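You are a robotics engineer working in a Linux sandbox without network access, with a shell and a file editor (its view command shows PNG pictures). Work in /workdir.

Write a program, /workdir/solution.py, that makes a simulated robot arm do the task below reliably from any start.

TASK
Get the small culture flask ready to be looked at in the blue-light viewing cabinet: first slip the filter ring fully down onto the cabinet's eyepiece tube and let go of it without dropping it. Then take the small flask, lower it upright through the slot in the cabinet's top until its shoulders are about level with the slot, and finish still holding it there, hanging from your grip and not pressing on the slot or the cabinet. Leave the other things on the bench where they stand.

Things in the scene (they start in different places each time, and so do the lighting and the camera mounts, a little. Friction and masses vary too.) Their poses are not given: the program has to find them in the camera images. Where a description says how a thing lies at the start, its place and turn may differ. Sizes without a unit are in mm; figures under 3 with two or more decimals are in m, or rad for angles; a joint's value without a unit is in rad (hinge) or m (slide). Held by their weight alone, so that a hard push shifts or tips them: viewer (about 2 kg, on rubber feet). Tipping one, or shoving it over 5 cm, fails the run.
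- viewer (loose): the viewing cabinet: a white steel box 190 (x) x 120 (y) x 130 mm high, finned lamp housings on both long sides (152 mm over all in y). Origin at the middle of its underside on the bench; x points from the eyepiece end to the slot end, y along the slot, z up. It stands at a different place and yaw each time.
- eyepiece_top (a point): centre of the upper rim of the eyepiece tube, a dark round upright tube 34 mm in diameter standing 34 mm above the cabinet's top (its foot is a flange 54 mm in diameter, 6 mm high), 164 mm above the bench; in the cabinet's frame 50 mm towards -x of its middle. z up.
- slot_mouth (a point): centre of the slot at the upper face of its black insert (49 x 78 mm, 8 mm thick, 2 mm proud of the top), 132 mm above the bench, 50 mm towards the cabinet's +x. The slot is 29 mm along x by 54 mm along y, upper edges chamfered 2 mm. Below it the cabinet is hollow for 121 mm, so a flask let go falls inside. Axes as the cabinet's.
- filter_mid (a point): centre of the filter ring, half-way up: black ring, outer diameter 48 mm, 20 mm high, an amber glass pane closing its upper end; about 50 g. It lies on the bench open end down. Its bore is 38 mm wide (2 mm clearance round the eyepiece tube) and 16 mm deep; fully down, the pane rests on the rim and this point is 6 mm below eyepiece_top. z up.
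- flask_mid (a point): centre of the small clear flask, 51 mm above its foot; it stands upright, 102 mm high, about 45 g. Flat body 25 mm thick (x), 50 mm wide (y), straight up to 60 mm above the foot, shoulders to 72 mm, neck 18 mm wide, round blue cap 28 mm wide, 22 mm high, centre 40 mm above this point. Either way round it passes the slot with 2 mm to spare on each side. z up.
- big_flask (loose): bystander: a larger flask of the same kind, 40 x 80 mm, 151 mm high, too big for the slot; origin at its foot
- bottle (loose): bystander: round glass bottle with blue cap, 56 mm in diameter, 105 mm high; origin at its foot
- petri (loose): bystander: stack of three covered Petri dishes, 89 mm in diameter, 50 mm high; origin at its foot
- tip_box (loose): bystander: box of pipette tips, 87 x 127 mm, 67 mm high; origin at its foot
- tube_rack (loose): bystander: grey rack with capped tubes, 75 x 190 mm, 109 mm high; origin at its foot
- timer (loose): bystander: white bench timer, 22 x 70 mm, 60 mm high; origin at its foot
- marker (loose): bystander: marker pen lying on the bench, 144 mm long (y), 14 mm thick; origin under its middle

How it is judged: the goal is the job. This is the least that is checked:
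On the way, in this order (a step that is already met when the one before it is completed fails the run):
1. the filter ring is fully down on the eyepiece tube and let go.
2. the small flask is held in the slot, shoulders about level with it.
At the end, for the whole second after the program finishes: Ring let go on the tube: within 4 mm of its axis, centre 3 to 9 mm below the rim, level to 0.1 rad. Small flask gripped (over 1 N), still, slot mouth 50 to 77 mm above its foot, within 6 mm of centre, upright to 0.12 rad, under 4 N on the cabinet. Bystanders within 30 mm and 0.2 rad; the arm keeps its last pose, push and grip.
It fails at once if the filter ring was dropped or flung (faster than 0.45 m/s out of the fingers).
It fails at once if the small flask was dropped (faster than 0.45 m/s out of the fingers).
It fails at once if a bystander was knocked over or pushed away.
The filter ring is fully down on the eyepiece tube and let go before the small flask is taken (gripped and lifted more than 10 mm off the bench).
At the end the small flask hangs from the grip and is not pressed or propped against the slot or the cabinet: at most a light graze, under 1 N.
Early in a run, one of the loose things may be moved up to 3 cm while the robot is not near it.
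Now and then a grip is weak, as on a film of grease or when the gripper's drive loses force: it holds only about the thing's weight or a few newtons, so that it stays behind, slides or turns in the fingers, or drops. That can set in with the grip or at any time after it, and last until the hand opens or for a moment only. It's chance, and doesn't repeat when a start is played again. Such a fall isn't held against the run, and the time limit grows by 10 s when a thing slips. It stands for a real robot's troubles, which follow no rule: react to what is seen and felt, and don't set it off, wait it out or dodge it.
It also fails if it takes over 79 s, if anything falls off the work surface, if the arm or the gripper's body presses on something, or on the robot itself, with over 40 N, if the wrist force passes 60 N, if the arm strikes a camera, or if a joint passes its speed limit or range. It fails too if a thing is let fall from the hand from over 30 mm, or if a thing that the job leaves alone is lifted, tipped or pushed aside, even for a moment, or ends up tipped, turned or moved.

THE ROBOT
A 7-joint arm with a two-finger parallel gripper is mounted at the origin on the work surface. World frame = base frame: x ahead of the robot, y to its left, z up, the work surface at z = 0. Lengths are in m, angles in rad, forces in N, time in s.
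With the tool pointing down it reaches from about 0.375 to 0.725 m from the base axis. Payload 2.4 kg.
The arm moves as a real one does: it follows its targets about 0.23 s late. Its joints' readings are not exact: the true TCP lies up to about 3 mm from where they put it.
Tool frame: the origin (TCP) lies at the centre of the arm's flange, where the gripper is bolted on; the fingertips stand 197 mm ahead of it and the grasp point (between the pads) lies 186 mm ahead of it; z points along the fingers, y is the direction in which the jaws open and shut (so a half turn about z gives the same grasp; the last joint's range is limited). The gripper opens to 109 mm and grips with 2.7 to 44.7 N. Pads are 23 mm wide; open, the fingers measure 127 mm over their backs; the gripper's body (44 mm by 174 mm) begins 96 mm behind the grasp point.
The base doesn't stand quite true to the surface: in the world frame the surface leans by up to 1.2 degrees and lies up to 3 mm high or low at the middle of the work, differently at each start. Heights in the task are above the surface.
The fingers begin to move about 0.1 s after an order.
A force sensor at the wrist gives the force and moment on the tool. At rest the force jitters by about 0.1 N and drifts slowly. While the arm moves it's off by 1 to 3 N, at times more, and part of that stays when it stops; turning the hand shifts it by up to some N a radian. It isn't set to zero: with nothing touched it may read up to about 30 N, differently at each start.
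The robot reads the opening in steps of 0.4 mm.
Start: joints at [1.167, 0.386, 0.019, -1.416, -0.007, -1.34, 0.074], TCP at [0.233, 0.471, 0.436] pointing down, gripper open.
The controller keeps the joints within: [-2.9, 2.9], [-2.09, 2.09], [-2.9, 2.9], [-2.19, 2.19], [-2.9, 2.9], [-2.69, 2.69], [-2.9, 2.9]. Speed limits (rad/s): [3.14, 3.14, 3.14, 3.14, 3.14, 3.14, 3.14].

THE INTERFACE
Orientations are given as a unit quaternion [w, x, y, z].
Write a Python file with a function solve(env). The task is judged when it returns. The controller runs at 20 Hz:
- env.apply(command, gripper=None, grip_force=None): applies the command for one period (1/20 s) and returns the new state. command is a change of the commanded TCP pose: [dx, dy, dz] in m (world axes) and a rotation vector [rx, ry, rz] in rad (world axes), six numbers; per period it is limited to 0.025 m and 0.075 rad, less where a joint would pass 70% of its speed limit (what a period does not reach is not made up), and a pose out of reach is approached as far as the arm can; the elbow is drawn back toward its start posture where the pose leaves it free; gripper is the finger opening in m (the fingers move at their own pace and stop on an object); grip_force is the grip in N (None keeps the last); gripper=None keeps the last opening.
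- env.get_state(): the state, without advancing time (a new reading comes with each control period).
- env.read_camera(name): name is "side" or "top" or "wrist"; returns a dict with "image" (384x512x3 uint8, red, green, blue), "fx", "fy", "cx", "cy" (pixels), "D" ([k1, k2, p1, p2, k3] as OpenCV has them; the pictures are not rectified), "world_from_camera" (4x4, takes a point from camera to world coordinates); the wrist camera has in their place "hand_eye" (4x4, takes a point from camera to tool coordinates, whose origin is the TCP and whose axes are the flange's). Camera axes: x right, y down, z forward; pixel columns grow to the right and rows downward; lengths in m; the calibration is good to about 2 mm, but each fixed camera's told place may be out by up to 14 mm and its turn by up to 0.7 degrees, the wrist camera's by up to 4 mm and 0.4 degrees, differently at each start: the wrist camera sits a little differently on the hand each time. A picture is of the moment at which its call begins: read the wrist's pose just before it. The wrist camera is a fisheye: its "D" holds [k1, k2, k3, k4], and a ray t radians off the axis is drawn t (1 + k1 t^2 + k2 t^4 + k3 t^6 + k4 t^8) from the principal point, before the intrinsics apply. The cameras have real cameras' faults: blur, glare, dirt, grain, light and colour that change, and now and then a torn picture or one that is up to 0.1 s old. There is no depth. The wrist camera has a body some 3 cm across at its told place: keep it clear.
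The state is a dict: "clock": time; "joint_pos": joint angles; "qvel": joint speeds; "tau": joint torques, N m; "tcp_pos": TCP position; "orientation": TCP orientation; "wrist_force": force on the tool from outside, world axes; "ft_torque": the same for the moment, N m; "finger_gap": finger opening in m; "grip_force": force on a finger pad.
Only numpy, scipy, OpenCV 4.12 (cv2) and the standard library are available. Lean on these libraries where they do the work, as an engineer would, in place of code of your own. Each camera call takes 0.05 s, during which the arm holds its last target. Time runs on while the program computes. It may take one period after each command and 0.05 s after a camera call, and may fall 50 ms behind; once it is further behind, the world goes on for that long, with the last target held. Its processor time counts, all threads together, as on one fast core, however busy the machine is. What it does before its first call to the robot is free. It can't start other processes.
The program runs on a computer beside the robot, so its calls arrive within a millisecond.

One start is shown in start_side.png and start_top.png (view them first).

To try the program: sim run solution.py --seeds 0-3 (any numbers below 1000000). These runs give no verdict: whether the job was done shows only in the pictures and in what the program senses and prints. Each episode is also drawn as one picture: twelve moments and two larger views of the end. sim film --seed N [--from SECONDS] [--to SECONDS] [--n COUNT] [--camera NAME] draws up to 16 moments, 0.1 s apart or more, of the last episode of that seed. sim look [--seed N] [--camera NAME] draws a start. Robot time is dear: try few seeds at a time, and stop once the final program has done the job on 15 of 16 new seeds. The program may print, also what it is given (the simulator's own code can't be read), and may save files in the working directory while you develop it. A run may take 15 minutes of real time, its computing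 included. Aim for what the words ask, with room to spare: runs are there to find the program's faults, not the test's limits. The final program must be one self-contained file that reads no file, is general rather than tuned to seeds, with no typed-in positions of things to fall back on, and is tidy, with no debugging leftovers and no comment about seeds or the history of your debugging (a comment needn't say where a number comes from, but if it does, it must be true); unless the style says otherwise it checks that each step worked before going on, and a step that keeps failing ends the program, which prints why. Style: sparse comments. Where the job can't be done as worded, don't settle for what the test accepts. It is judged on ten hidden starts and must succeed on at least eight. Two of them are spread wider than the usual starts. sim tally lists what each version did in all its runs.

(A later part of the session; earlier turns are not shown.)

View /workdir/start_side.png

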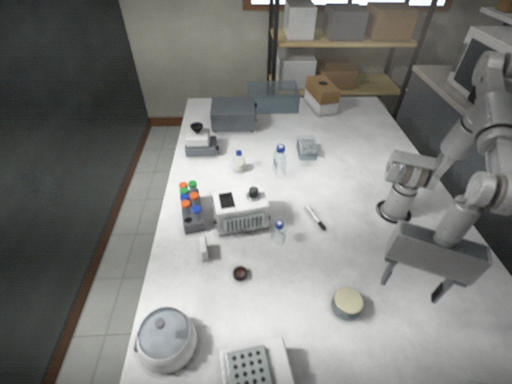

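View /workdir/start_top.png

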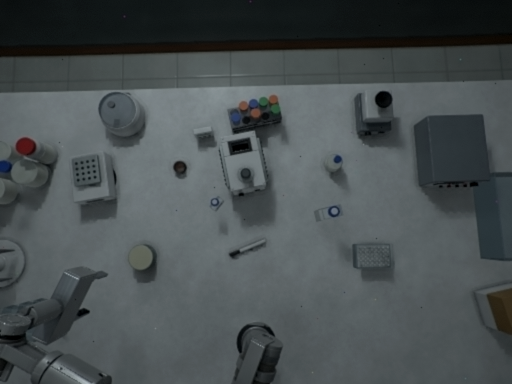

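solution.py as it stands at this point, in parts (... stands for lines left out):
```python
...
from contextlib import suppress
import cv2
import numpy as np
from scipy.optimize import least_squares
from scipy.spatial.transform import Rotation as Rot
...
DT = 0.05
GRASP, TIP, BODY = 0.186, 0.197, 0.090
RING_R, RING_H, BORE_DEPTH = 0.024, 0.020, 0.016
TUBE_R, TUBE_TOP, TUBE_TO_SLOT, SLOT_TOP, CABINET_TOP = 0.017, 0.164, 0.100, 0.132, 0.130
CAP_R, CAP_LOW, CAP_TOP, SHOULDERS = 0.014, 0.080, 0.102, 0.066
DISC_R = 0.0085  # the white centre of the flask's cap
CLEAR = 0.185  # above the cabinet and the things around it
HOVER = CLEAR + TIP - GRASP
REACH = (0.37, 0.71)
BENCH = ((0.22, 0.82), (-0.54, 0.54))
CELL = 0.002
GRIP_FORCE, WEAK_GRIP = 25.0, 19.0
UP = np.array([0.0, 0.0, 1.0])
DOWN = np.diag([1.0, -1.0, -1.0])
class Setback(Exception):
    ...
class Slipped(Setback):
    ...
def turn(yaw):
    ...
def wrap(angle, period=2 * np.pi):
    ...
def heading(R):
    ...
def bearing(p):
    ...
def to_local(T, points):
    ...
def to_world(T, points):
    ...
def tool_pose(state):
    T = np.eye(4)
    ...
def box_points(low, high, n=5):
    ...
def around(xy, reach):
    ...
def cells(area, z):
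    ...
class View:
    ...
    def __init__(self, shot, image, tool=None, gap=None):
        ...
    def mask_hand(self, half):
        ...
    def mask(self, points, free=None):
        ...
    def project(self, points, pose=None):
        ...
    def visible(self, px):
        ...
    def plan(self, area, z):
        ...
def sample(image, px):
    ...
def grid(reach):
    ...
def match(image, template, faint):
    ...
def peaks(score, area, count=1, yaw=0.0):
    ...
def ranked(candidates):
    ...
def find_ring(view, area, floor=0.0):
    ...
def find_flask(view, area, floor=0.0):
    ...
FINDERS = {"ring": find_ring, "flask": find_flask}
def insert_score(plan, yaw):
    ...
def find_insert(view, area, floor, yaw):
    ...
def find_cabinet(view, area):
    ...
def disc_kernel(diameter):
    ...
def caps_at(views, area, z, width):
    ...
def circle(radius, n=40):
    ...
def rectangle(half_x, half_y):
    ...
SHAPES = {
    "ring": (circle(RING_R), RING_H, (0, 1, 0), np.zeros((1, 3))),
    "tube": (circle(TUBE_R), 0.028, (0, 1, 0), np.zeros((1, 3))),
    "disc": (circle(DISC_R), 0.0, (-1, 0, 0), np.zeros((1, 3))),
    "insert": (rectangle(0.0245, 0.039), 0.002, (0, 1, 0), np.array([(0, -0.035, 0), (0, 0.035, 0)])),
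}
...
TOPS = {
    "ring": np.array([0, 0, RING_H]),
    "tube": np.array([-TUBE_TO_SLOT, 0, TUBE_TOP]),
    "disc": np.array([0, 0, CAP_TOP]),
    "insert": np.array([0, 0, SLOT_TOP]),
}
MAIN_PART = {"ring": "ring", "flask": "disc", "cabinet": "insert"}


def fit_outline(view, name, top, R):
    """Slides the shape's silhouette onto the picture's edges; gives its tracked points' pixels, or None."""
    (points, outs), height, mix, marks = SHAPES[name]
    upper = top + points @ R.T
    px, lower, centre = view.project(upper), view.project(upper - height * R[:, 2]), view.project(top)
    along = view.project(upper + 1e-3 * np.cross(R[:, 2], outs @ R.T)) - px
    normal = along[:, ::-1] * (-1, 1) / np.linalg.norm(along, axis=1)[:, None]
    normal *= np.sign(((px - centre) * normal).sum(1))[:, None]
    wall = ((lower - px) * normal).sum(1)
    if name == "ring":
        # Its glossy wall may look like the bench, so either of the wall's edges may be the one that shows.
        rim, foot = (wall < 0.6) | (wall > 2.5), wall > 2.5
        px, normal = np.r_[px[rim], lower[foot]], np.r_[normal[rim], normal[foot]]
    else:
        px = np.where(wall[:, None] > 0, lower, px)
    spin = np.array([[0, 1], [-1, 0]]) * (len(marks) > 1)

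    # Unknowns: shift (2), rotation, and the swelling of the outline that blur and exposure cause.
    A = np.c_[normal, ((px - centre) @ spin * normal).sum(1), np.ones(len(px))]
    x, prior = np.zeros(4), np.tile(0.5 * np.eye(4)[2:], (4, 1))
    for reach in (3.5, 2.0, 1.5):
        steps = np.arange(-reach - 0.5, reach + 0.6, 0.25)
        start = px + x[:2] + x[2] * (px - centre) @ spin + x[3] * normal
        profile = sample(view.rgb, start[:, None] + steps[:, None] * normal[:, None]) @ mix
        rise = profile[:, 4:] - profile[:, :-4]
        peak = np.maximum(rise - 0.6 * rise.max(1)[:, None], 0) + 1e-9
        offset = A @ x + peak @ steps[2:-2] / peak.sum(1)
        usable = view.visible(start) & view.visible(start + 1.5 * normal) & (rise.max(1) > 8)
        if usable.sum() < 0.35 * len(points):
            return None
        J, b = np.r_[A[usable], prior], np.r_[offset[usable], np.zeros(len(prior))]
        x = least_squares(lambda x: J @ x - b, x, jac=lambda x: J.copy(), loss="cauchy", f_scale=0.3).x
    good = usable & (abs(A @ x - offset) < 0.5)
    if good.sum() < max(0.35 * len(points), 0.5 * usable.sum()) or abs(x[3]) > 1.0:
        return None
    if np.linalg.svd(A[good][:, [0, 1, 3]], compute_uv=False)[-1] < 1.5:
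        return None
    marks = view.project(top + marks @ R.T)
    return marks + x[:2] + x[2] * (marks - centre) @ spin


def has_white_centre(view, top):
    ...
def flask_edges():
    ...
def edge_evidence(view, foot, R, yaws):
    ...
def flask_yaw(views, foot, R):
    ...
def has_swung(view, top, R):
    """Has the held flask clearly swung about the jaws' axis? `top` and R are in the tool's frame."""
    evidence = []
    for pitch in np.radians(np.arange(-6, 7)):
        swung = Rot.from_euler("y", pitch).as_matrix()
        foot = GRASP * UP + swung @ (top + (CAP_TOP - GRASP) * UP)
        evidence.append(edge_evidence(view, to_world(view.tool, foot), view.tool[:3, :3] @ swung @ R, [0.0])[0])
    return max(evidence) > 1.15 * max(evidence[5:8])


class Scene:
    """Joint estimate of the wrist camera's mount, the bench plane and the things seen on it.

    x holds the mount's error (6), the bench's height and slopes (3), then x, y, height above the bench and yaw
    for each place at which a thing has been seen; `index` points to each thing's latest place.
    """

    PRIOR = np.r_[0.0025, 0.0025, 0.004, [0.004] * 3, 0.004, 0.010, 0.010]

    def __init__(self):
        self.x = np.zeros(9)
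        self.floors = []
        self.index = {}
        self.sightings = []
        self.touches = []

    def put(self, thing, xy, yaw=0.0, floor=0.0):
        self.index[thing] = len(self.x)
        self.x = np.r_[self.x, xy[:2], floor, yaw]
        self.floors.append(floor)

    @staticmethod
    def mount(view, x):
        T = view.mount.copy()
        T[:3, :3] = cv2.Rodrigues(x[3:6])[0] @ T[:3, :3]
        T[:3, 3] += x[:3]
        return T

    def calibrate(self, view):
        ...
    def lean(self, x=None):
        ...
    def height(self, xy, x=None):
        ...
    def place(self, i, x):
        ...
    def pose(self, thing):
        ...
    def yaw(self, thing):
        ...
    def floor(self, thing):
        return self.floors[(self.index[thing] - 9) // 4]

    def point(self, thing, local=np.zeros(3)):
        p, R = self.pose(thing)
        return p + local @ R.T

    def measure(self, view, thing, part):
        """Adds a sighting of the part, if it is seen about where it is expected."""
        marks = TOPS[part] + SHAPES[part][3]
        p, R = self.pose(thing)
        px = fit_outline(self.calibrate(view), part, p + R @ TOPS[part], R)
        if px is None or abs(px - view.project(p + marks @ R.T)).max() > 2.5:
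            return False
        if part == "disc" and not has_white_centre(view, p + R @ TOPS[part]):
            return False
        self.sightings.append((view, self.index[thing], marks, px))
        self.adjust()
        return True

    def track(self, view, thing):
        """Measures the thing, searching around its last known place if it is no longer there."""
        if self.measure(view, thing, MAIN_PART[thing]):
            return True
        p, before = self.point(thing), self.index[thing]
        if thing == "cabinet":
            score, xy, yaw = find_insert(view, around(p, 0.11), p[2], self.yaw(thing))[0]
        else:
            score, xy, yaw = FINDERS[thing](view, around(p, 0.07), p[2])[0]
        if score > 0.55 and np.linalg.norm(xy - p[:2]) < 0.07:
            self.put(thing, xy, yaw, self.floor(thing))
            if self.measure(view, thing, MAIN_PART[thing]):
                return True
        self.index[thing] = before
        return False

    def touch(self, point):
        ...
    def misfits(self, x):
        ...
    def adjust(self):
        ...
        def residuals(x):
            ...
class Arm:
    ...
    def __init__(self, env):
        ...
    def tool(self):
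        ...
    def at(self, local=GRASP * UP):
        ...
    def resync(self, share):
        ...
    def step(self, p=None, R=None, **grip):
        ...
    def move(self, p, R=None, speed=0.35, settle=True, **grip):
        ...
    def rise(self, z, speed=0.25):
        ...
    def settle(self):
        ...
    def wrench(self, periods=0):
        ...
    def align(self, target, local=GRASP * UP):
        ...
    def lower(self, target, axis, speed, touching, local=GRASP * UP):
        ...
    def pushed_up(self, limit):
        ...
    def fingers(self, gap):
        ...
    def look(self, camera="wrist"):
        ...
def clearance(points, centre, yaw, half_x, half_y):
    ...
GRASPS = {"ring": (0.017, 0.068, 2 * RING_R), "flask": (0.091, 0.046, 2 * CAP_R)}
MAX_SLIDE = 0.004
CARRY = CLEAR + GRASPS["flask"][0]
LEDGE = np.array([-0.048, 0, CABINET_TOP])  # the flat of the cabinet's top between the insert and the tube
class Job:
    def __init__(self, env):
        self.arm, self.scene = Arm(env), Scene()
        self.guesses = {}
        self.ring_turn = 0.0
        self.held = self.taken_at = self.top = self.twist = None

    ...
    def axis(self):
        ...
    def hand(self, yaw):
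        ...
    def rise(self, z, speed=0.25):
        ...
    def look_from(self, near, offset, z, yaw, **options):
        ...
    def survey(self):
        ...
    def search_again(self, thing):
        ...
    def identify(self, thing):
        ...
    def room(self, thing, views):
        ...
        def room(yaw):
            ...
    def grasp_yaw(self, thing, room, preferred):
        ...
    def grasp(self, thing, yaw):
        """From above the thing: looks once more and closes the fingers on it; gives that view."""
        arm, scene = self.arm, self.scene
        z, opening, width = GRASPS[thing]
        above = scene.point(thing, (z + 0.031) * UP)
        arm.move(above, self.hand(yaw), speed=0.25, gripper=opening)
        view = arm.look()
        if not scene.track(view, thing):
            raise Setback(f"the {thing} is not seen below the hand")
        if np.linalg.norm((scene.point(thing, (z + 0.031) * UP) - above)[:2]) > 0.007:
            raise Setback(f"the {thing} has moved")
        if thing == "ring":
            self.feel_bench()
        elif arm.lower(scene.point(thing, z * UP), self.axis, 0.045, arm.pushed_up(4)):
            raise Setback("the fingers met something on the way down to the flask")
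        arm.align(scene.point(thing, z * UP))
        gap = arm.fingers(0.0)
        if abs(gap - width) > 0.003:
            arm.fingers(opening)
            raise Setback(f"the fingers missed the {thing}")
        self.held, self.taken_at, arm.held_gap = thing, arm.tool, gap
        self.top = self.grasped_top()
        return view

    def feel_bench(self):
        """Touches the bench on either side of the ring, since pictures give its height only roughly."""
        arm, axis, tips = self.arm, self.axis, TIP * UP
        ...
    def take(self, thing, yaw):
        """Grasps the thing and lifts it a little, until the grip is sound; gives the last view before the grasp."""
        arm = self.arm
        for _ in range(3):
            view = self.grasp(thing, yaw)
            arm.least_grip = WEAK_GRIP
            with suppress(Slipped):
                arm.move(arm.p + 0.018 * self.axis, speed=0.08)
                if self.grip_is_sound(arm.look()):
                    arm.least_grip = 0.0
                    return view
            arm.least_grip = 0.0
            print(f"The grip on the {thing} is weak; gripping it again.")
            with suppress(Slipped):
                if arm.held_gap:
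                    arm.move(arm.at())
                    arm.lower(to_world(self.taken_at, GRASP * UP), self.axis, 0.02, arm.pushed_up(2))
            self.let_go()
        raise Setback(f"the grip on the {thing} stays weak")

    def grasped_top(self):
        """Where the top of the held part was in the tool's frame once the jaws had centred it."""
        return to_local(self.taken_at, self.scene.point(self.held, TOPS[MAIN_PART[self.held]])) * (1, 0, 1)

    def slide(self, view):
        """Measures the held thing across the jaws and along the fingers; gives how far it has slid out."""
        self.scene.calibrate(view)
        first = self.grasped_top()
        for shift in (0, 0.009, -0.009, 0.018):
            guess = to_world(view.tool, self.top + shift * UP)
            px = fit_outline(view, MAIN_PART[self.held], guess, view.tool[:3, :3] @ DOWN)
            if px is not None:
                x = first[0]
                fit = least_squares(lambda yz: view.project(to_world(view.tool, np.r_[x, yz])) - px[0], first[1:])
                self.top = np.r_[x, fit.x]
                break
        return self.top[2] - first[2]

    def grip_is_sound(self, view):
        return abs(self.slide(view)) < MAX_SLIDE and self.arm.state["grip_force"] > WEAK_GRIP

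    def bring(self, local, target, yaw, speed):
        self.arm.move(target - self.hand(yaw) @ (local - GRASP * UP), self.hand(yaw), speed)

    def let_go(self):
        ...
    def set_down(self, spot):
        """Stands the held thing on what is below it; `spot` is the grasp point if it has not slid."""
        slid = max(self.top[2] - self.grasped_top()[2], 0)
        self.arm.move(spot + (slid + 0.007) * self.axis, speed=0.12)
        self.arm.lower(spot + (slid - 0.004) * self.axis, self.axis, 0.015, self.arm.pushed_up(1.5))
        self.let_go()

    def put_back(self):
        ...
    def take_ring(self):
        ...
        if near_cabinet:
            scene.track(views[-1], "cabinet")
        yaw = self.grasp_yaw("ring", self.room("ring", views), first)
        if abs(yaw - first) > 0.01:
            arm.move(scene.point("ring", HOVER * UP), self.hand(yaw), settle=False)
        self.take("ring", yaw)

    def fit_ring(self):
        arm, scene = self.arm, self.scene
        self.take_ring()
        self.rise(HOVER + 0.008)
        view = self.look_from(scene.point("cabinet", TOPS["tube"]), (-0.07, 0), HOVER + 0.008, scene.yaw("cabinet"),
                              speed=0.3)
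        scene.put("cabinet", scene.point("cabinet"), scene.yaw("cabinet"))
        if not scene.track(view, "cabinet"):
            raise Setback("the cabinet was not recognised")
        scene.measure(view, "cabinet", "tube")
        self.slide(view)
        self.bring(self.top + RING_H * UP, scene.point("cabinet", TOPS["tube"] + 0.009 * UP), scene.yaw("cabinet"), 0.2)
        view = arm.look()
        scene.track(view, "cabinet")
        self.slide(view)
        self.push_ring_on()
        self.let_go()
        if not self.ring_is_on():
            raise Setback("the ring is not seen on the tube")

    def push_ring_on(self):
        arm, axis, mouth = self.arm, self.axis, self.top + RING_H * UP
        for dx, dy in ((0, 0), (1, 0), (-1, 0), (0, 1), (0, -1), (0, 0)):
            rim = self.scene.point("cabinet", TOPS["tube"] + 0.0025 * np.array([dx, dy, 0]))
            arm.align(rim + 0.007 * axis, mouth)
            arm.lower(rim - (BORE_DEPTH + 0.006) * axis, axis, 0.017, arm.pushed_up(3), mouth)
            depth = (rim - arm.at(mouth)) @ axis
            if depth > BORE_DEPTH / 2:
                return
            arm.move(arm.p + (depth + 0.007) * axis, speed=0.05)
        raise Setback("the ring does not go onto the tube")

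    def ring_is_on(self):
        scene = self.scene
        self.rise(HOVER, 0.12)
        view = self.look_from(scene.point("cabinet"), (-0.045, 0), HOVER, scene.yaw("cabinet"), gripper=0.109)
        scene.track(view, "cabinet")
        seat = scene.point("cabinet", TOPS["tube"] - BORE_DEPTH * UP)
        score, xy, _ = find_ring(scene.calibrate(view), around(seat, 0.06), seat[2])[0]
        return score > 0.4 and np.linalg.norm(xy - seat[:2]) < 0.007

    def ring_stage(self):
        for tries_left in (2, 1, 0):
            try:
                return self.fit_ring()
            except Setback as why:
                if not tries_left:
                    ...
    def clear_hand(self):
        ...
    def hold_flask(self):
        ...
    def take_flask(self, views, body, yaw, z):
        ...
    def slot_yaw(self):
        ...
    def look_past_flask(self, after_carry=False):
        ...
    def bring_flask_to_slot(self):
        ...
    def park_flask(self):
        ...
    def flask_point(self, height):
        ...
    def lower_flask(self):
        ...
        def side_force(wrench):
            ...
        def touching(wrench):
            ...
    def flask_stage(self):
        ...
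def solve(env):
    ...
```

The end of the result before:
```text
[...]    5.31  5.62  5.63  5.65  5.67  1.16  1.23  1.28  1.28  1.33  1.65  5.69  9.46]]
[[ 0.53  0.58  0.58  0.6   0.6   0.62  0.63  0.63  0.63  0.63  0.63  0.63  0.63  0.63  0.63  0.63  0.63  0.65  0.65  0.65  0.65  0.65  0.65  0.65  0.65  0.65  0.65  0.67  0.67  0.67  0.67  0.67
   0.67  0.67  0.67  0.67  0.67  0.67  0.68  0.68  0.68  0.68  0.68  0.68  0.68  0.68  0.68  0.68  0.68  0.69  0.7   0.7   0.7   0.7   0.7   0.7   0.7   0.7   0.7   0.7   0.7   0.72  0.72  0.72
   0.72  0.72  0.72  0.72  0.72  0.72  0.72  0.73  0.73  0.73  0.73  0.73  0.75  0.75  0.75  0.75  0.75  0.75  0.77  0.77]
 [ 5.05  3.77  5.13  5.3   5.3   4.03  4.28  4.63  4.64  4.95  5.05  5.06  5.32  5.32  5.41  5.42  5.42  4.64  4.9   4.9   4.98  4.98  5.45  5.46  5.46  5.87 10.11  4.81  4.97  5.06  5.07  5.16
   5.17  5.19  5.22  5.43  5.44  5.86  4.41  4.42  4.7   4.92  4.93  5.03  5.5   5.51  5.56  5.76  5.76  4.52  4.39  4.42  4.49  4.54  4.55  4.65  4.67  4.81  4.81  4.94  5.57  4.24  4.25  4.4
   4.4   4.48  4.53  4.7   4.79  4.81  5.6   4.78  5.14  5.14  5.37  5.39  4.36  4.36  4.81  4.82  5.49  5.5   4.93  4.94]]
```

```bash
cd /workdir && python3 - <<'E'
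s=open('work.py').read()
def rep(a,b):
    global s
    assert s.count(a)==1,a
    s=s.replace(a,b)
rep('''def fit_outline(view, name, top, R):
    """Slides the shape's silhouette onto the picture's edges; gives its tracked points' pixels, or None."""
''','''def fit_outline(view, name, top, R, share=0.0):
    """Slides the shape's silhouette onto the picture's edges; gives its tracked points' pixels, or None.

    At least `share` of the unhidden outline must end up on an edge.
    """
''')
rep('''        contrast = rise.max(1) * (view.visible(start) & view.visible(start + 1.5 * normal))
''','''        unhidden = view.visible(start) & view.visible(start + 1.5 * normal)
        contrast = rise.max(1) * unhidden
''')
rep("max(0.35 * len(points), 0.5 * usable.sum())","max(0.35 * len(points), 0.5 * usable.sum(), share * unhidden.sum())")
rep("def measure(self, view, thing, part):","def measure(self, view, thing, part, share=0.0):")
rep("part, p + R @ TOPS[part], R)\n        if px","part, p + R @ TOPS[part], R, share)\n        if px")
rep('''        if self.measure(view, thing, MAIN_PART[thing]):
            return True
        p, before''','''        if self.measure(view, thing, MAIN_PART[thing], 0.75 * (thing == "cabinet")):
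            return True
        p, before''')

rep('''        if thing == "ring":
            self.feel_bench()
        elif arm.lower(scene.point(thing, z * UP), self.axis, 0.045, arm.pushed_up(4)):
            raise Setback("the fingers met something on the way down to the flask")
''','''        if thing == "ring" and all(np.linalg.norm(p - scene.point(thing)) > 0.03 for p in scene.touches):
            self.feel_bench()
        elif arm.lower(scene.point(thing, z * UP), self.axis, 0.045, arm.pushed_up(4)):
            raise Setback(f"the fingers met something on the way down to the {thing}")
''')
rep('''        self.top = self.grasped_top()
        return view
''','''        self.top = self.grasped_top()
        seen = self.seen_top(arm.look())
        self.misreading = np.zeros(3) if seen is None else seen - self.top
        log('misreading', self.misreading * 1e3)
        return view
''')
rep("self.held = self.taken_at = self.top = self.twist = None","self.held = self.taken_at = self.top = self.misreading = self.twist = None")
a=s.index("    def slide(self, view):"); b=s.index("    def grip_is_sound")
s=s[:a]+'''    def seen_top(self, view):
        """The top of the held part in the tool's frame, measured across the jaws and along the fingers, or None."""
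        self.scene.calibrate(view)
        x, *yz = self.grasped_top()
        for shift in (0, 0.009, -0.009, 0.018):
            guess = to_world(view.tool, self.top + shift * UP)
            px = fit_outline(view, MAIN_PART[self.held], guess, view.tool[:3, :3] @ DOWN)
            if px is not None:
                return np.r_[x, least_squares(lambda yz: view.project(to_world(view.tool, np.r_[x, yz])) - px[0], yz).x]
        return None

    def slide(self, view):
        """Measures the held thing anew; gives how far it has slid out."""
        first, seen = self.grasped_top(), self.seen_top(view)
        if seen is not None:
            # Dirt on the lens can feign a slide, but it does so from the moment the fingers close.
            self.top = min(seen, seen - self.misreading, key=lambda top: abs(top[2] - first[2]))
        log('grip', seen is not None and (seen - first) * 1e3, (self.top - first) * 1e3, round(self.arm.state['grip_force'], 1))
        return self.top[2] - first[2]

'''+s[b:]
rep('''            self.let_go()
        raise Setback(f"the grip on the {thing} stays weak")''','''            self.let_go()
            self.scene.may_have_moved(thing)
        raise Setback(f"the grip on the {thing} stays weak")''')
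rep('''    @staticmethod
    def mount(''','''    def may_have_moved(self, thing):
        self.put(thing, self.point(thing), self.yaw(thing), self.floor(thing))

    @staticmethod
    def mount(''')

a=s.index("    def fit_ring(self):"); b=s.index("    def ring_is_on")
s=s[:a]+'''    def fit_ring(self):
        self.take_ring()
        for offsets in ([(0, 0)], [(0, 0), (1, 0), (-1, 0), (0, 1), (0, -1)]):
            self.bring_ring_to_tube()
            if any(self.push_ring_on(0.0025 * np.array([x, y, 0])) for x, y in offsets):
                break
        else:
            raise Setback("the ring does not go onto the tube")
        self.let_go()
        if not self.ring_is_on():
            raise Setback("the ring is not seen on the tube")

    def bring_ring_to_tube(self):
        scene = self.scene
        self.rise(HOVER + 0.008)
        view = self.look_from(scene.point("cabinet", TOPS["tube"]), (-0.07, 0), HOVER + 0.008, scene.yaw("cabinet"),
                              speed=0.3)
        scene.may_have_moved("cabinet")
        if not scene.track(view, "cabinet"):
            raise Setback("the cabinet was not recognised")
        log('tube', scene.measure(view, "cabinet", "tube"))
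        self.slide(view)
        self.bring(self.top + RING_H * UP, scene.point("cabinet", TOPS["tube"] + 0.009 * UP), scene.yaw("cabinet"), 0.2)
        view = self.arm.look()
        scene.track(view, "cabinet")
        self.slide(view)

    def push_ring_on(self, offset):
        """Lowers the ring until it bears; backs off and gives False if that was on the tube's rim."""
        arm, axis, mouth = self.arm, self.axis, self.top + RING_H * UP
        rim = self.scene.point("cabinet", TOPS["tube"] + offset)
        arm.align(rim + 0.007 * axis, mouth)
        arm.lower(rim - (BORE_DEPTH + 0.006) * axis, axis, 0.017, arm.pushed_up(3), mouth)
        depth = (rim - arm.at(mouth)) @ axis
        log('ring depth', (rim - arm.at(mouth)) * 1e3)
        if depth > BORE_DEPTH / 2:
            return True
        print("The ring has met the tube's rim; trying again.")
        arm.move(arm.p + (max(depth, 0) + 0.007) * axis, speed=0.05)
        return False

'''+s[b:]
open('work.py','w').write(s)
E
cat strip.py; grep -n "scene.point(\"flask\")\|scene.pose(\"flask\")" work.py
```

```text
import re
s=open('work.py').read()
s=s[:s.index("def log(*a)")]+'''def solve(env):
    job = Job(env)
    try:
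        job.survey()
        job.ring_stage()
        print("The filter ring is on the eyepiece.")
        job.flask_stage()
        print("The flask hangs free in the slot.")
    except Setback as why:
        print(f"Stopped: {why}.")
'''
s=''.join(l for l in s.splitlines(True) if not re.match(r"\s*(log\(|self\.dbg|self\.fin =)",l))
open('solution.py','w').write(s)
924:        radial = bearing(scene.point("flask"))
925:        body = radial + wrap(flask_yaw(map(scene.calibrate, views), *scene.pose("flask")) - radial, np.pi)
957:        log('first body', np.degrees(body), [round(float(np.degrees(flask_yaw([scene.calibrate(v)], *scene.pose("flask")))), 1) for v in views])
958:        body = flask_yaw(map(scene.calibrate, views), *scene.pose("flask"))
960:        self.dbg = (views, scene.pose("flask"), body)
1004:        foot = np.r_[to_local(self.taken_at, self.scene.point("flask"))[:2], self.top[2] + CAP_TOP]
```

```bash
cd /workdir && python3 - <<'E'
s=open('work.py').read()
s=s.replace("""        log('tube', scene.measure(view, "cabinet", "tube"))\n""","""        scene.measure(view, "cabinet", "tube")\n        log('tube', len(scene.sightings[-1][2]) == 1)\n""")
open('work.py','w').write(s)
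E
python3 strip.py; sim run dev.py --seeds 307,309,305 2>&1 | cut -c1-170
```

```text
seed 307: ran (52.94 s, 0.89 s of it while the program computed)
  peaks (forces smoothed over 0.04 s; joint_speed as a share of its limit): {'wrist_N': 9.93, 'joint_speed': 0.5}
  printed:
    4.3 search ring 0.9 [ 0.656 -0.244] [ 0.02 -0.03]
    6.1 room 0.058 0.17 0.17
    7.3 room 0.08 0.17 0.17
    8.9 dropped 2 4 0.6369320189017458
    11.0 bench [ 0.915 -0.313 -0.304]
    13.3 gap 0.048112 24.997451575181913
    13.5 misreading [ 0.     0.111 -0.484]
    14.6 grip [ 0.    -0.051 -0.353] [ 0.    -0.162  0.131] 25.0
    18.3 search cabinet 0.93 [0.598 0.074] [ 0.002 -0.012]
    18.4 tube True
    18.4 grip [ 0.     0.039 -0.502] [ 0.    -0.072 -0.019] 25.0
    19.8 grip [0.    0.15  0.358] [0.    0.15  0.358] 25.0
    22.9 ring depth [-0.469  0.009 12.855]
    25.0 on tube 0.86 [0. 0.] [-1.534 -5.223 -0.907 -0.855 -0.976  7.741 -0.513 -3.077  7.538]
    26.9 search flask 0.85 [ 0.374 -0.296] [ 0.    -0.024]
    28.7 room 0.258 -1.72 -1.72
    38.4 gap 0.027548 24.988603591918945
    38.5 misreading [ 0.    -0.285 -0.189]
    39.7 grip [ 0.    -0.267 -0.154] [0.    0.018 0.036] 25.0
    39.8 first body -98.49881903544852 [81.3, 80.3, 81.0, 80.8, 82.3, 80.5, 80.5]
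    39.9 body 81.00124005106734
    43.8 grip [ 0.    -0.192 -0.232] [ 0.     0.093 -0.043] 25.0
    43.8 pitch [56. 67. 73. 72. 73. 81. 84. 80. 72. 67. 67. 64. 71.]
    45.7 grip [ 0.    -0.162 -0.252] [ 0.     0.123 -0.062] 25.0
    48.4 lower False [-0.487 -0.096 -0.091] [ 0.001 -0.007 -0.   ] -0.2 -0.009
    48.5 grip [ 0.    -0.165 -0.237] [ 0.     0.12  -0.048] 25.0
    51.2 lower False [-0.397 -0.074 -0.192] [-0.008 -0.02  -0.   ] -0.05 -0.005
    51.3 grip [ 0.    -0.154 -0.314] [ 0.     0.131 -0.125] 25.0
    51.3 done
    REC 2300
seed 309: ran (51.45 s, 1.1 s of it while the program computed)
  peaks (forces smoothed over 0.04 s; joint_speed as a share of its limit): {'wrist_N': 7.84, 'joint_speed': 0.47}
  printed:
    3.0 search ring 0.92 [0.588 0.244] [-0.014  0.014]
    4.8 search cabinet 0.94 [0.626 0.004] [-0.016  0.016]
    4.8 search cabinet 0.6 [0.735 0.021] [0.108 0.018]
    4.8 not seen cabinet
    4.9 room 0.08 0.08 0.08
    6.5 search cabinet 0.93 [0.621 0.023] [-0.006  0.02 ]
    6.6 room 0.061 0.08 0.08
    9.9 bench [0.061 0.046 6.842]
    12.2 gap 0.047724 24.993677628899604
    12.3 misreading [0.    0.264 0.393]
    13.5 grip [0.    0.115 0.036] [0.    0.115 0.036] 25.0
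    17.0 tube True
    17.0 grip [ 0.     0.088 -0.7  ] [ 0.     0.088 -0.7  ] 25.0
    18.4 grip [0.    0.181 0.469] [ 0.    -0.082  0.076] 25.0
    22.1 ring depth [ 0.31   0.03  20.283]
    24.4 on tube 0.82 [2. 0.] [-2.325 -0.338 -5.378 -1.787  0.418  2.007  5.431 -7.164  0.838]
    26.4 search flask 0.85 [ 0.508 -0.236] [-0.016  0.006]
    28.2 room 0.095 -0.3 -0.3
    38.0 gap 0.027548 24.136462211608887
    38.2 misreading [ 0.    -0.069  0.016]
    39.3 grip [ 0.    -0.079  0.002] [ 0.    -0.079  0.002] 22.3
    39.4 first body -16.999778239339623 [-15.5, -17.8, -17.8, -17.5, -15.8, -14.5, -15.3]
    39.5 body -16.001327294230414
    42.4 grip [ 0.    -0.073  0.199] [ 0.    -0.004  0.184] 22.3
    42.4 pitch [43. 52. 60. 65. 69. 75. 76. 72. 68. 66. 63. 62. 63.]
    44.4 grip [ 0.    -0.063  0.254] [0.    0.006 0.238] 22.3
    46.9 lower False [-0.235 -0.024  0.141] [0.004 0.014 0.   ] 0.08 0.001
    47.0 grip [ 0.    -0.098  0.214] [ 0.    -0.028  0.199] 22.3
    49.7 lower False [-0.129 -0.017 -0.068] [ 0.008 -0.02  -0.   ] -0.09 0.003
    49.8 grip [ 0.    -0.099  0.078] [ 0.    -0.03   0.063] 22.3
    49.8 done
    REC 9196
seed 305: ran (57.93 s, 1.27 s of it while the program computed)
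  peaks (forces smoothed over 0.04 s; joint_speed as a share of its limit): {'wrist_N': 13.39, 'joint_speed': 0.5}
  printed:
    3.9 search ring 0.73 [0.406 0.223] [ 0.002 -0.01 ]
    3.9 search cabinet 0.88 [0.658 0.104] [-0.004 -0.012]
    4.0 search cabinet 0.84 [0.67  0.089] [ 0.01  -0.014]
    4.0 room 0.095 -0.0 -0.0
    5.8 room 0.096 -0.0 -0.0
    9.2 bench [ 0.094 -0.027  5.64 ]
    11.4 gap 0.04656 24.994734700532767
    11.6 misreading [ 0.    -0.015  0.482]
    12.7 grip [0.    0.045 0.494] [0.    0.06  0.012] 25.0
    15.9 tube True
    15.9 grip [ 0.    -0.145  0.606] [ 0.    -0.131  0.124] 25.0
    17.3 grip [0.    0.05  0.862] [0.    0.065 0.38 ] 25.0
    20.7 ring depth [ 0.266  0.105 17.17 ]
    23.0 on tube 0.8 [2. 0.] [-1.305 -2.208 -3.884 -0.034  0.108  4.005  3.916 -5.753 -0.761]
    24.6 search flask 0.73 [0.596 0.222] [-0.004 -0.016]
    26.5 room 0.042 1.86 1.86
    36.6 gap 0.027548 24.922280609607697
    36.8 misreading [ 0.    -0.171 -0.403]
    37.9 grip [ 0.    -0.189 -0.448] [ 0.    -0.018 -0.045] 24.9
    38.0 first body 106.74994990474976 [-73.7, -74.2, -71.0, -73.5, -74.5, -10.0, -73.2]
    38.1 body -73.24947180800888
    41.8 grip [0.    0.003 0.008] [0.    0.003 0.008] 24.9
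    41.8 pitch [44. 50. 56. 61. 67. 75. 83. 88. 81. 69. 57. 52. 49.]
    43.7 grip [0.    0.02  0.013] [0.    0.02  0.013] 24.9
    45.5 lower True [-0.418 -0.253  7.216] [-0.064  0.523  0.002] 5.64 0.01
    47.9 lower True [-0.404 -0.031  6.159] [-0.299  0.284  0.003] 8.49 0.001
    50.1 lower True [-0.349  0.66   7.419] [-0.319  0.556  0.004] 10.03 -0.005
    53.4 lower False [-0.245  0.539 -0.062] [ 0.014 -0.005 -0.   ] 0.11 0.002
    53.5 grip [0.    0.005 0.027] [0.    0.005 0.027] 24.9
    56.1 lower False [-0.074  0.565 -0.064] [-0.002  0.009  0.   ] -0.04 0.0
    56.3 grip [0.    0.022 0.013] [0.    0.022 0.013] 24.9
    56.3 done
    REC 7138
seed 305 drawn, picture: /workdir/pics/film_50_305.png
seed 307 drawn, picture: /workdir/pics/film_50_307.png
seed 309 drawn, picture: /workdir/pics/film_50_309.png
3 run
```

```bash
cd /workdir && awk 'length>120' solution.py; grep -c "log(" solution.py; sim run solution.py --seeds 310-315 | grep -v drawn
```

```text
1
seed 310: ran (49.73 s, 0.28 s of it while the program computed)
  peaks (forces smoothed over 0.04 s; joint_speed as a share of its limit): {'wrist_N': 10.14, 'joint_speed': 0.46}
  printed:
    The filter ring is on the eyepiece.
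    The flask hangs free in the slot.
seed 311: ran (49.08 s, 0.23 s of it while the program computed)
  peaks (forces smoothed over 0.04 s; joint_speed as a share of its limit): {'wrist_N': 8.42, 'joint_speed': 0.48}
  printed:
    The filter ring is on the eyepiece.
    The flask hangs free in the slot.
seed 312: ran (49.0 s, 0.3 s of it while the program computed)
  peaks (forces smoothed over 0.04 s; joint_speed as a share of its limit): {'wrist_N': 8.78, 'joint_speed': 0.5}
  printed:
    The filter ring is on the eyepiece.
    The flask hangs free in the slot.
seed 313: ran (50.19 s, 0.29 s of it while the program computed)
  peaks (forces smoothed over 0.04 s; joint_speed as a share of its limit): {'wrist_N': 8.17, 'joint_speed': 0.48}
  printed:
    The filter ring is on the eyepiece.
    The flask hangs free in the slot.
seed 314: ran (52.01 s, 0.26 s of it while the program computed)
  peaks (forces smoothed over 0.04 s; joint_speed as a share of its limit): {'wrist_N': 6.63, 'joint_speed': 0.51}
  printed:
    The filter ring is on the eyepiece.
    The flask hangs free in the slot.
seed 315: ran (52.87 s, 0.22 s of it while the program computed)
  peaks (forces smoothed over 0.04 s; joint_speed as a share of its limit): {'wrist_N': 9.27, 'joint_speed': 0.46}
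  printed:
    The filter ring is on the eyepiece.
    The flask hangs free in the slot.
6 run
```

```bash
cd /workdir && grep -n "log(" solution.py; sim run solution.py --seeds 316-320 | grep -v drawn
```

```text
87:        self.log = np.log(self.rgb + 10)
seed 316: ran (58.64 s, 0.49 s of it while the program computed)
  peaks (forces smoothed over 0.04 s; joint_speed as a share of its limit): {'wrist_N': 12.2, 'joint_speed': 0.49}
  printed:
    The ring has met the tube's rim; trying again.
    The filter ring is on the eyepiece.
    The flask hangs free in the slot.
seed 317: ran (51.83 s, 0.23 s of it while the program computed)
  peaks (forces smoothed over 0.04 s; joint_speed as a share of its limit): {'wrist_N': 7.1, 'joint_speed': 0.46}
  printed:
    The filter ring is on the eyepiece.
    The flask hangs free in the slot.
seed 318: ran (51.02 s, 0.22 s of it while the program computed)
  peaks (forces smoothed over 0.04 s; joint_speed as a share of its limit): {'wrist_N': 7.27, 'joint_speed': 0.5}
  printed:
    The filter ring is on the eyepiece.
    The flask hangs free in the slot.
seed 319: ran (51.68 s, 0.23 s of it while the program computed)
  peaks (forces smoothed over 0.04 s; joint_speed as a share of its limit): {'wrist_N': 9.07, 'joint_speed': 0.46}
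  printed:
    The filter ring is on the eyepiece.
    The flask hangs free in the slot.
seed 320: ran (56.01 s, 0.41 s of it while the program computed)
  peaks (forces smoothed over 0.04 s; joint_speed as a share of its limit): {'wrist_N': 8.24, 'joint_speed': 0.46}
  printed:
    The grip on the ring is weak; gripping it again.
    The filter ring is on the eyepiece.
    The flask hangs free in the slot.
5 run
```

```bash
cd /workdir && sim run solution.py --seeds 321-325 | grep -v drawn; python3 - <<'E'
import cv2,numpy as np,glob,os
t=[]
for s in range(310,326):
    f=max(glob.glob(f'pics/film_*_{s}.png'),key=os.path.getmtime); im=cv2.imread(f)
    a=cv2.resize(im[40:200,80:230],None,fx=1.5,fy=1.5,interpolation=cv2.INTER_CUBIC)
    b=cv2.resize(im[490:650,980:1130],None,fx=1.5,fy=1.5,interpolation=cv2.INTER_CUBIC)
    c=np.hstack([a,b]); cv2.putText(c,str(s),(4,16),0,.6,(0,0,255),2); t.append(c)
cv2.imwrite('d/m.png',np.vstack([np.hstack(t[i:i+4]) for i in range(0,16,4)]))
t=[]
for s in range(310,326):
    f=max(glob.glob(f'pics/film_*_{s}.png'),key=os.path.getmtime); im=cv2.imread(f)
    c=cv2.resize(im[865:965,243:343],None,fx=3,fy=3,interpolation=cv2.INTER_CUBIC); cv2.putText(c,str(s),(4,16),0,.6,(0,0,255),2); t.append(c)
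cv2.imwrite('d/m2.png',np.vstack([np.hstack(t[i:i+4]) for i in range(0,16,4)]))
E
```

View /workdir/d/m.png

View /workdir/d/m2.png

```text
seed 321: ran (57.71 s, 0.41 s of it while the program computed)
  peaks (forces smoothed over 0.04 s; joint_speed as a share of its limit): {'wrist_N': 10.36, 'joint_speed': 0.48}
  printed:
    The grip on the ring is weak; gripping it again.
    The filter ring is on the eyepiece.
    The flask hangs free in the slot.
seed 322: ran (52.2 s, 0.3 s of it while the program computed)
  peaks (forces smoothed over 0.04 s; joint_speed as a share of its limit): {'wrist_N': 8.75, 'joint_speed': 0.47}
  printed:
    The filter ring is on the eyepiece.
    The flask hangs free in the slot.
seed 323: ran (49.5 s, 0.3 s of it while the program computed)
  peaks (forces smoothed over 0.04 s; joint_speed as a share of its limit): {'wrist_N': 11.76, 'joint_speed': 0.48}
  printed:
    The filter ring is on the eyepiece.
    The flask hangs free in the slot.
seed 324: ran (53.09 s, 0.34 s of it while the program computed)
  peaks (forces smoothed over 0.04 s; joint_speed as a share of its limit): {'wrist_N': 9.64, 'joint_speed': 0.47}
  printed:
    The filter ring is on the eyepiece.
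    The flask hangs free in the slot.
seed 325: ran (55.55 s, 0.35 s of it while the program computed)
  peaks (forces smoothed over 0.04 s; joint_speed as a share of its limit): {'wrist_N': 8.64, 'joint_speed': 0.47}
  printed:
    The filter ring is on the eyepiece.
    The grip on the flask is weak; gripping it again.
    The flask hangs free in the slot.
5 run
```

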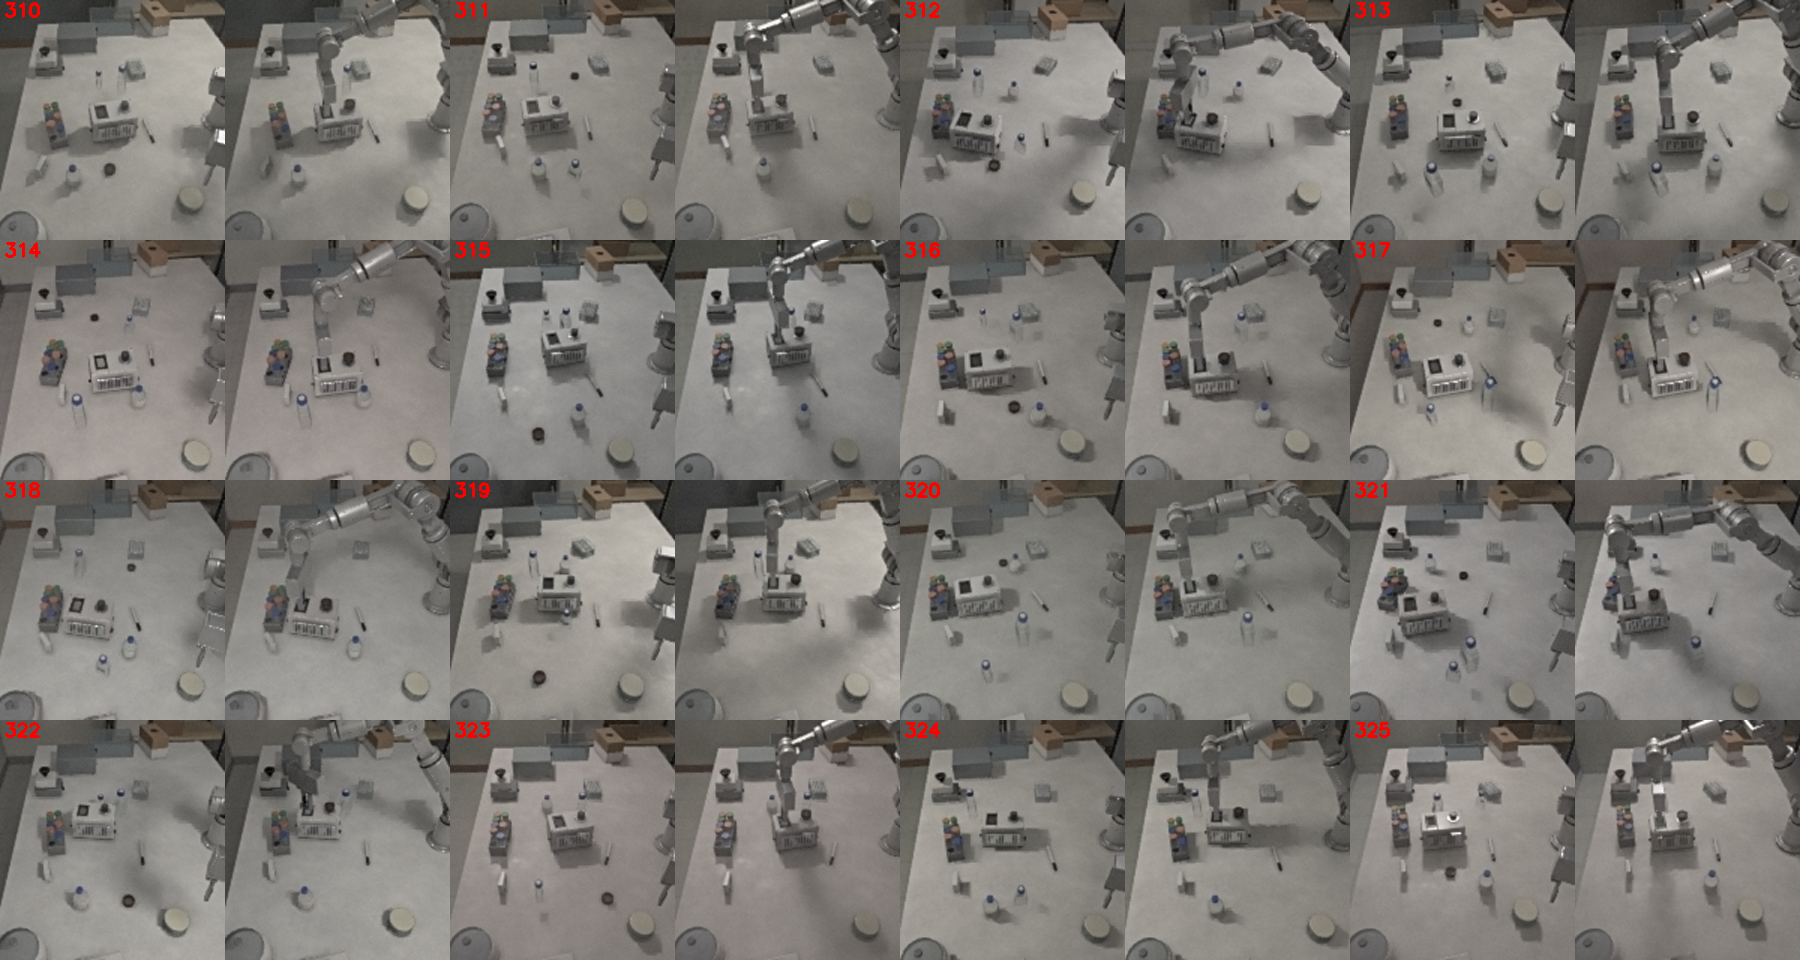

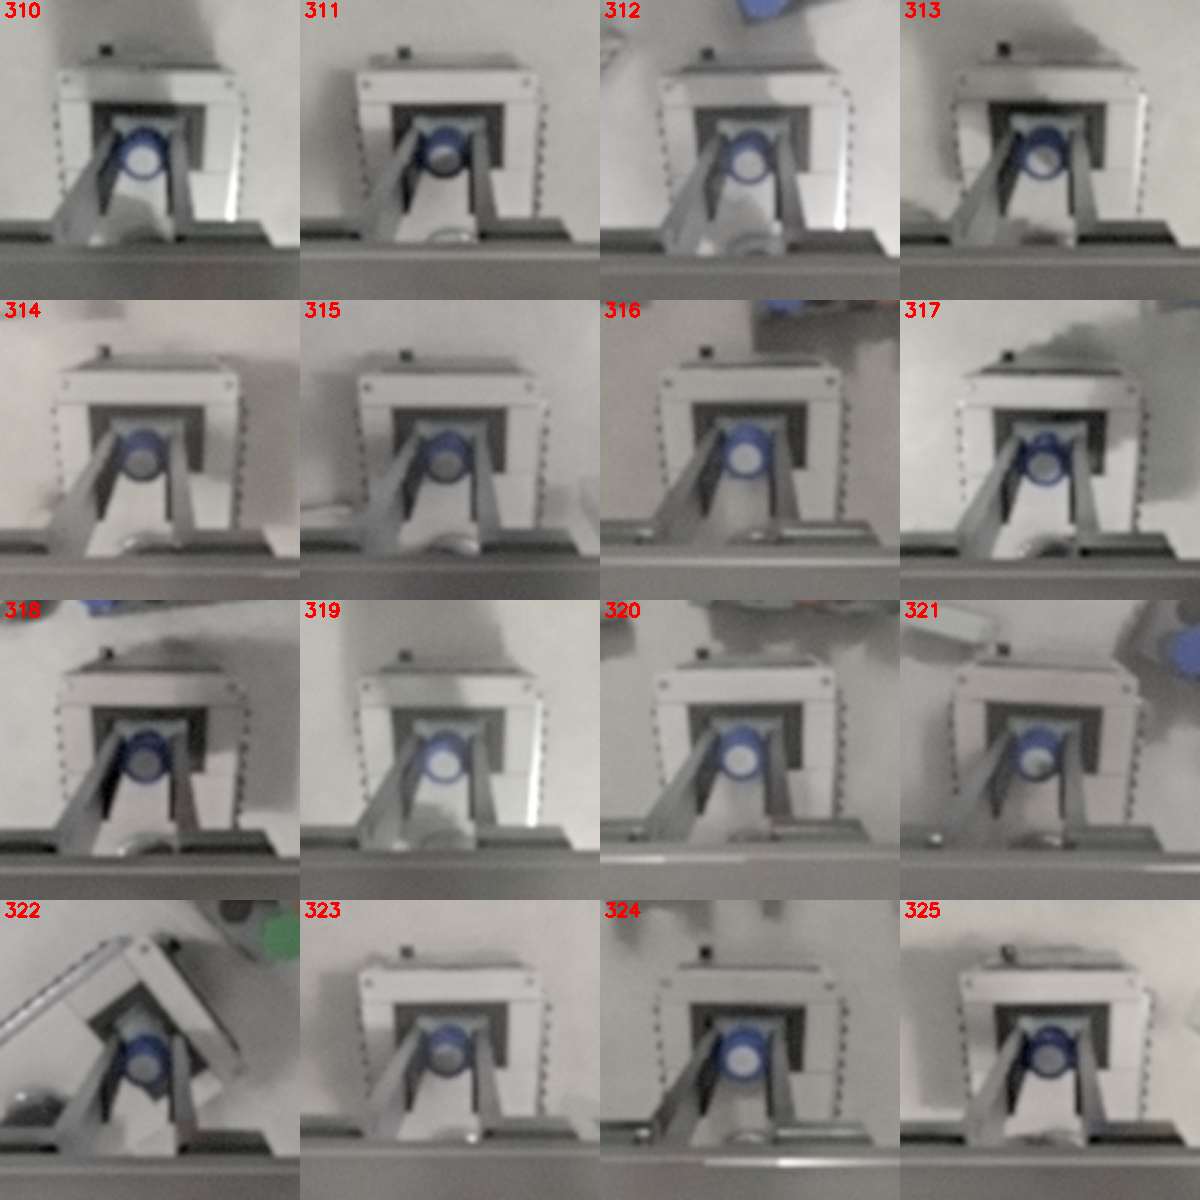

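```bash
cd /workdir && sim tally | tail -30; python3 -m pyflakes solution.py 2>&1 | head; grep -n -i "seed\|dbg\|open(\|print(\|#" solution.py
```

```text
version 1, probe.py: 1 runs, on seeds 0; peak wrist force 0 N, highest fall 0 mm, largest shift of a thing to be left alone 0 mm
version 2, probe.py: 1 runs, on seeds 0; peak wrist force 1 N, highest fall 0 mm, largest shift of a thing to be left alone 0 mm
version 3, dev.py: 1 runs, on seeds 0; peak wrist force 9 N, highest fall 0 mm, largest shift of a thing to be left alone 0 mm
version 4, dev.py: 3 runs, on seeds 1-3; peak wrist force 8 N, highest fall 0 mm, largest shift of a thing to be left alone 0 mm
version 5, dev.py: 4 runs, on seeds 1,3-4,12; peak wrist force 12 N, highest fall 0 mm, largest shift of a thing to be left alone 0 mm
version 6, dev.py: 17 runs, on seeds 12,28,42,58,102,200-208; peak wrist force 26 N, highest fall 0 mm, largest shift of a thing to be left alone 0 mm
version 7, inj.py: 4 runs, on seeds 100-103; peak wrist force 14 N, highest fall 0 mm, largest shift of a thing to be left alone 0 mm
version 8, dev.py: 9 runs, on seeds 14,35,41,59,305,307,309; peak wrist force 13 N, highest fall 0 mm, largest shift of a thing to be left alone 0 mm
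version 9, solution.py: 10 runs, on seeds 300-309; peak wrist force 11 N, highest fall 0 mm, largest shift of a thing to be left alone 0 mm
version 10, solution.py as it stands: 16 runs, on seeds 310-325; peak wrist force 12 N, highest fall 0 mm, largest shift of a thing to be left alone 0 mm
16:DISC_R = 0.0085  # the white centre of the flask's cap
17:CLEAR = 0.185  # above the cabinet and the things around it
80:# ---------------------------------------------------------------- pictures
136:# ---------------------------------------------------------------- search by templates
137:# Each finder gives its candidates, best first, as (score, xy, yaw); `floor` is the height the thing stands on.
231:# ---------------------------------------------------------------- measurement by edges
245:# Upright prisms: outline with its normals, height, the colour mix in which the prism is darker than its
246:# surroundings, and the tracked points of its top face.
253:# Centres of those top faces in their things' frames; the cabinet's frame here lies under the slot.
276:        # Its glossy wall may look like the bench, so either of the wall's edges may be the one that shows.
283:    # Unknowns: shift (2), rotation, and the swelling of the outline that blur and exposure cause.
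295:        # Within the insert the slot's own edges are far fainter than the outline, and must not be taken for it.
483:# ---------------------------------------------------------------- the arm
616:# ---------------------------------------------------------------- the job
618:# Height of the grasp point above the thing's foot, opening on the way in, and the gap when it is held.
622:LEDGE = np.array([-0.048, 0, CABINET_TOP])  # the flat of the cabinet's top between the insert and the tube
648:    # Finding things
681:    # Taking and setting down
761:            print(f"The grip on the {thing} is weak; gripping it again.")
789:            # Dirt on the lens can feign a slide, but it does so from the moment the fingers close.
817:    # The ring
872:        print("The ring has met the tube's rim; trying again.")
892:                print(f"Trying the ring again: {why}.")
907:    # The flask
920:                print("The flask is not held soundly; gripping it again.")
925:                print("The flask does not hang freely in the slot; taking it again.")
988:        # The jaws centre the cap, while the foot is taken to stay where it stood.
1001:            # The moment shows a side force far more finely than the force reading does.
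1017:                # Standing on the rim: the moment then points to the edge of the foot that bears.
1044:                print(f"Trying the flask again: {why}.")
1054:        print("The filter ring is on the eyepiece.")
1056:        print("The flask hangs free in the slot.")
1058:        print(f"Stopped: {why}.")
```

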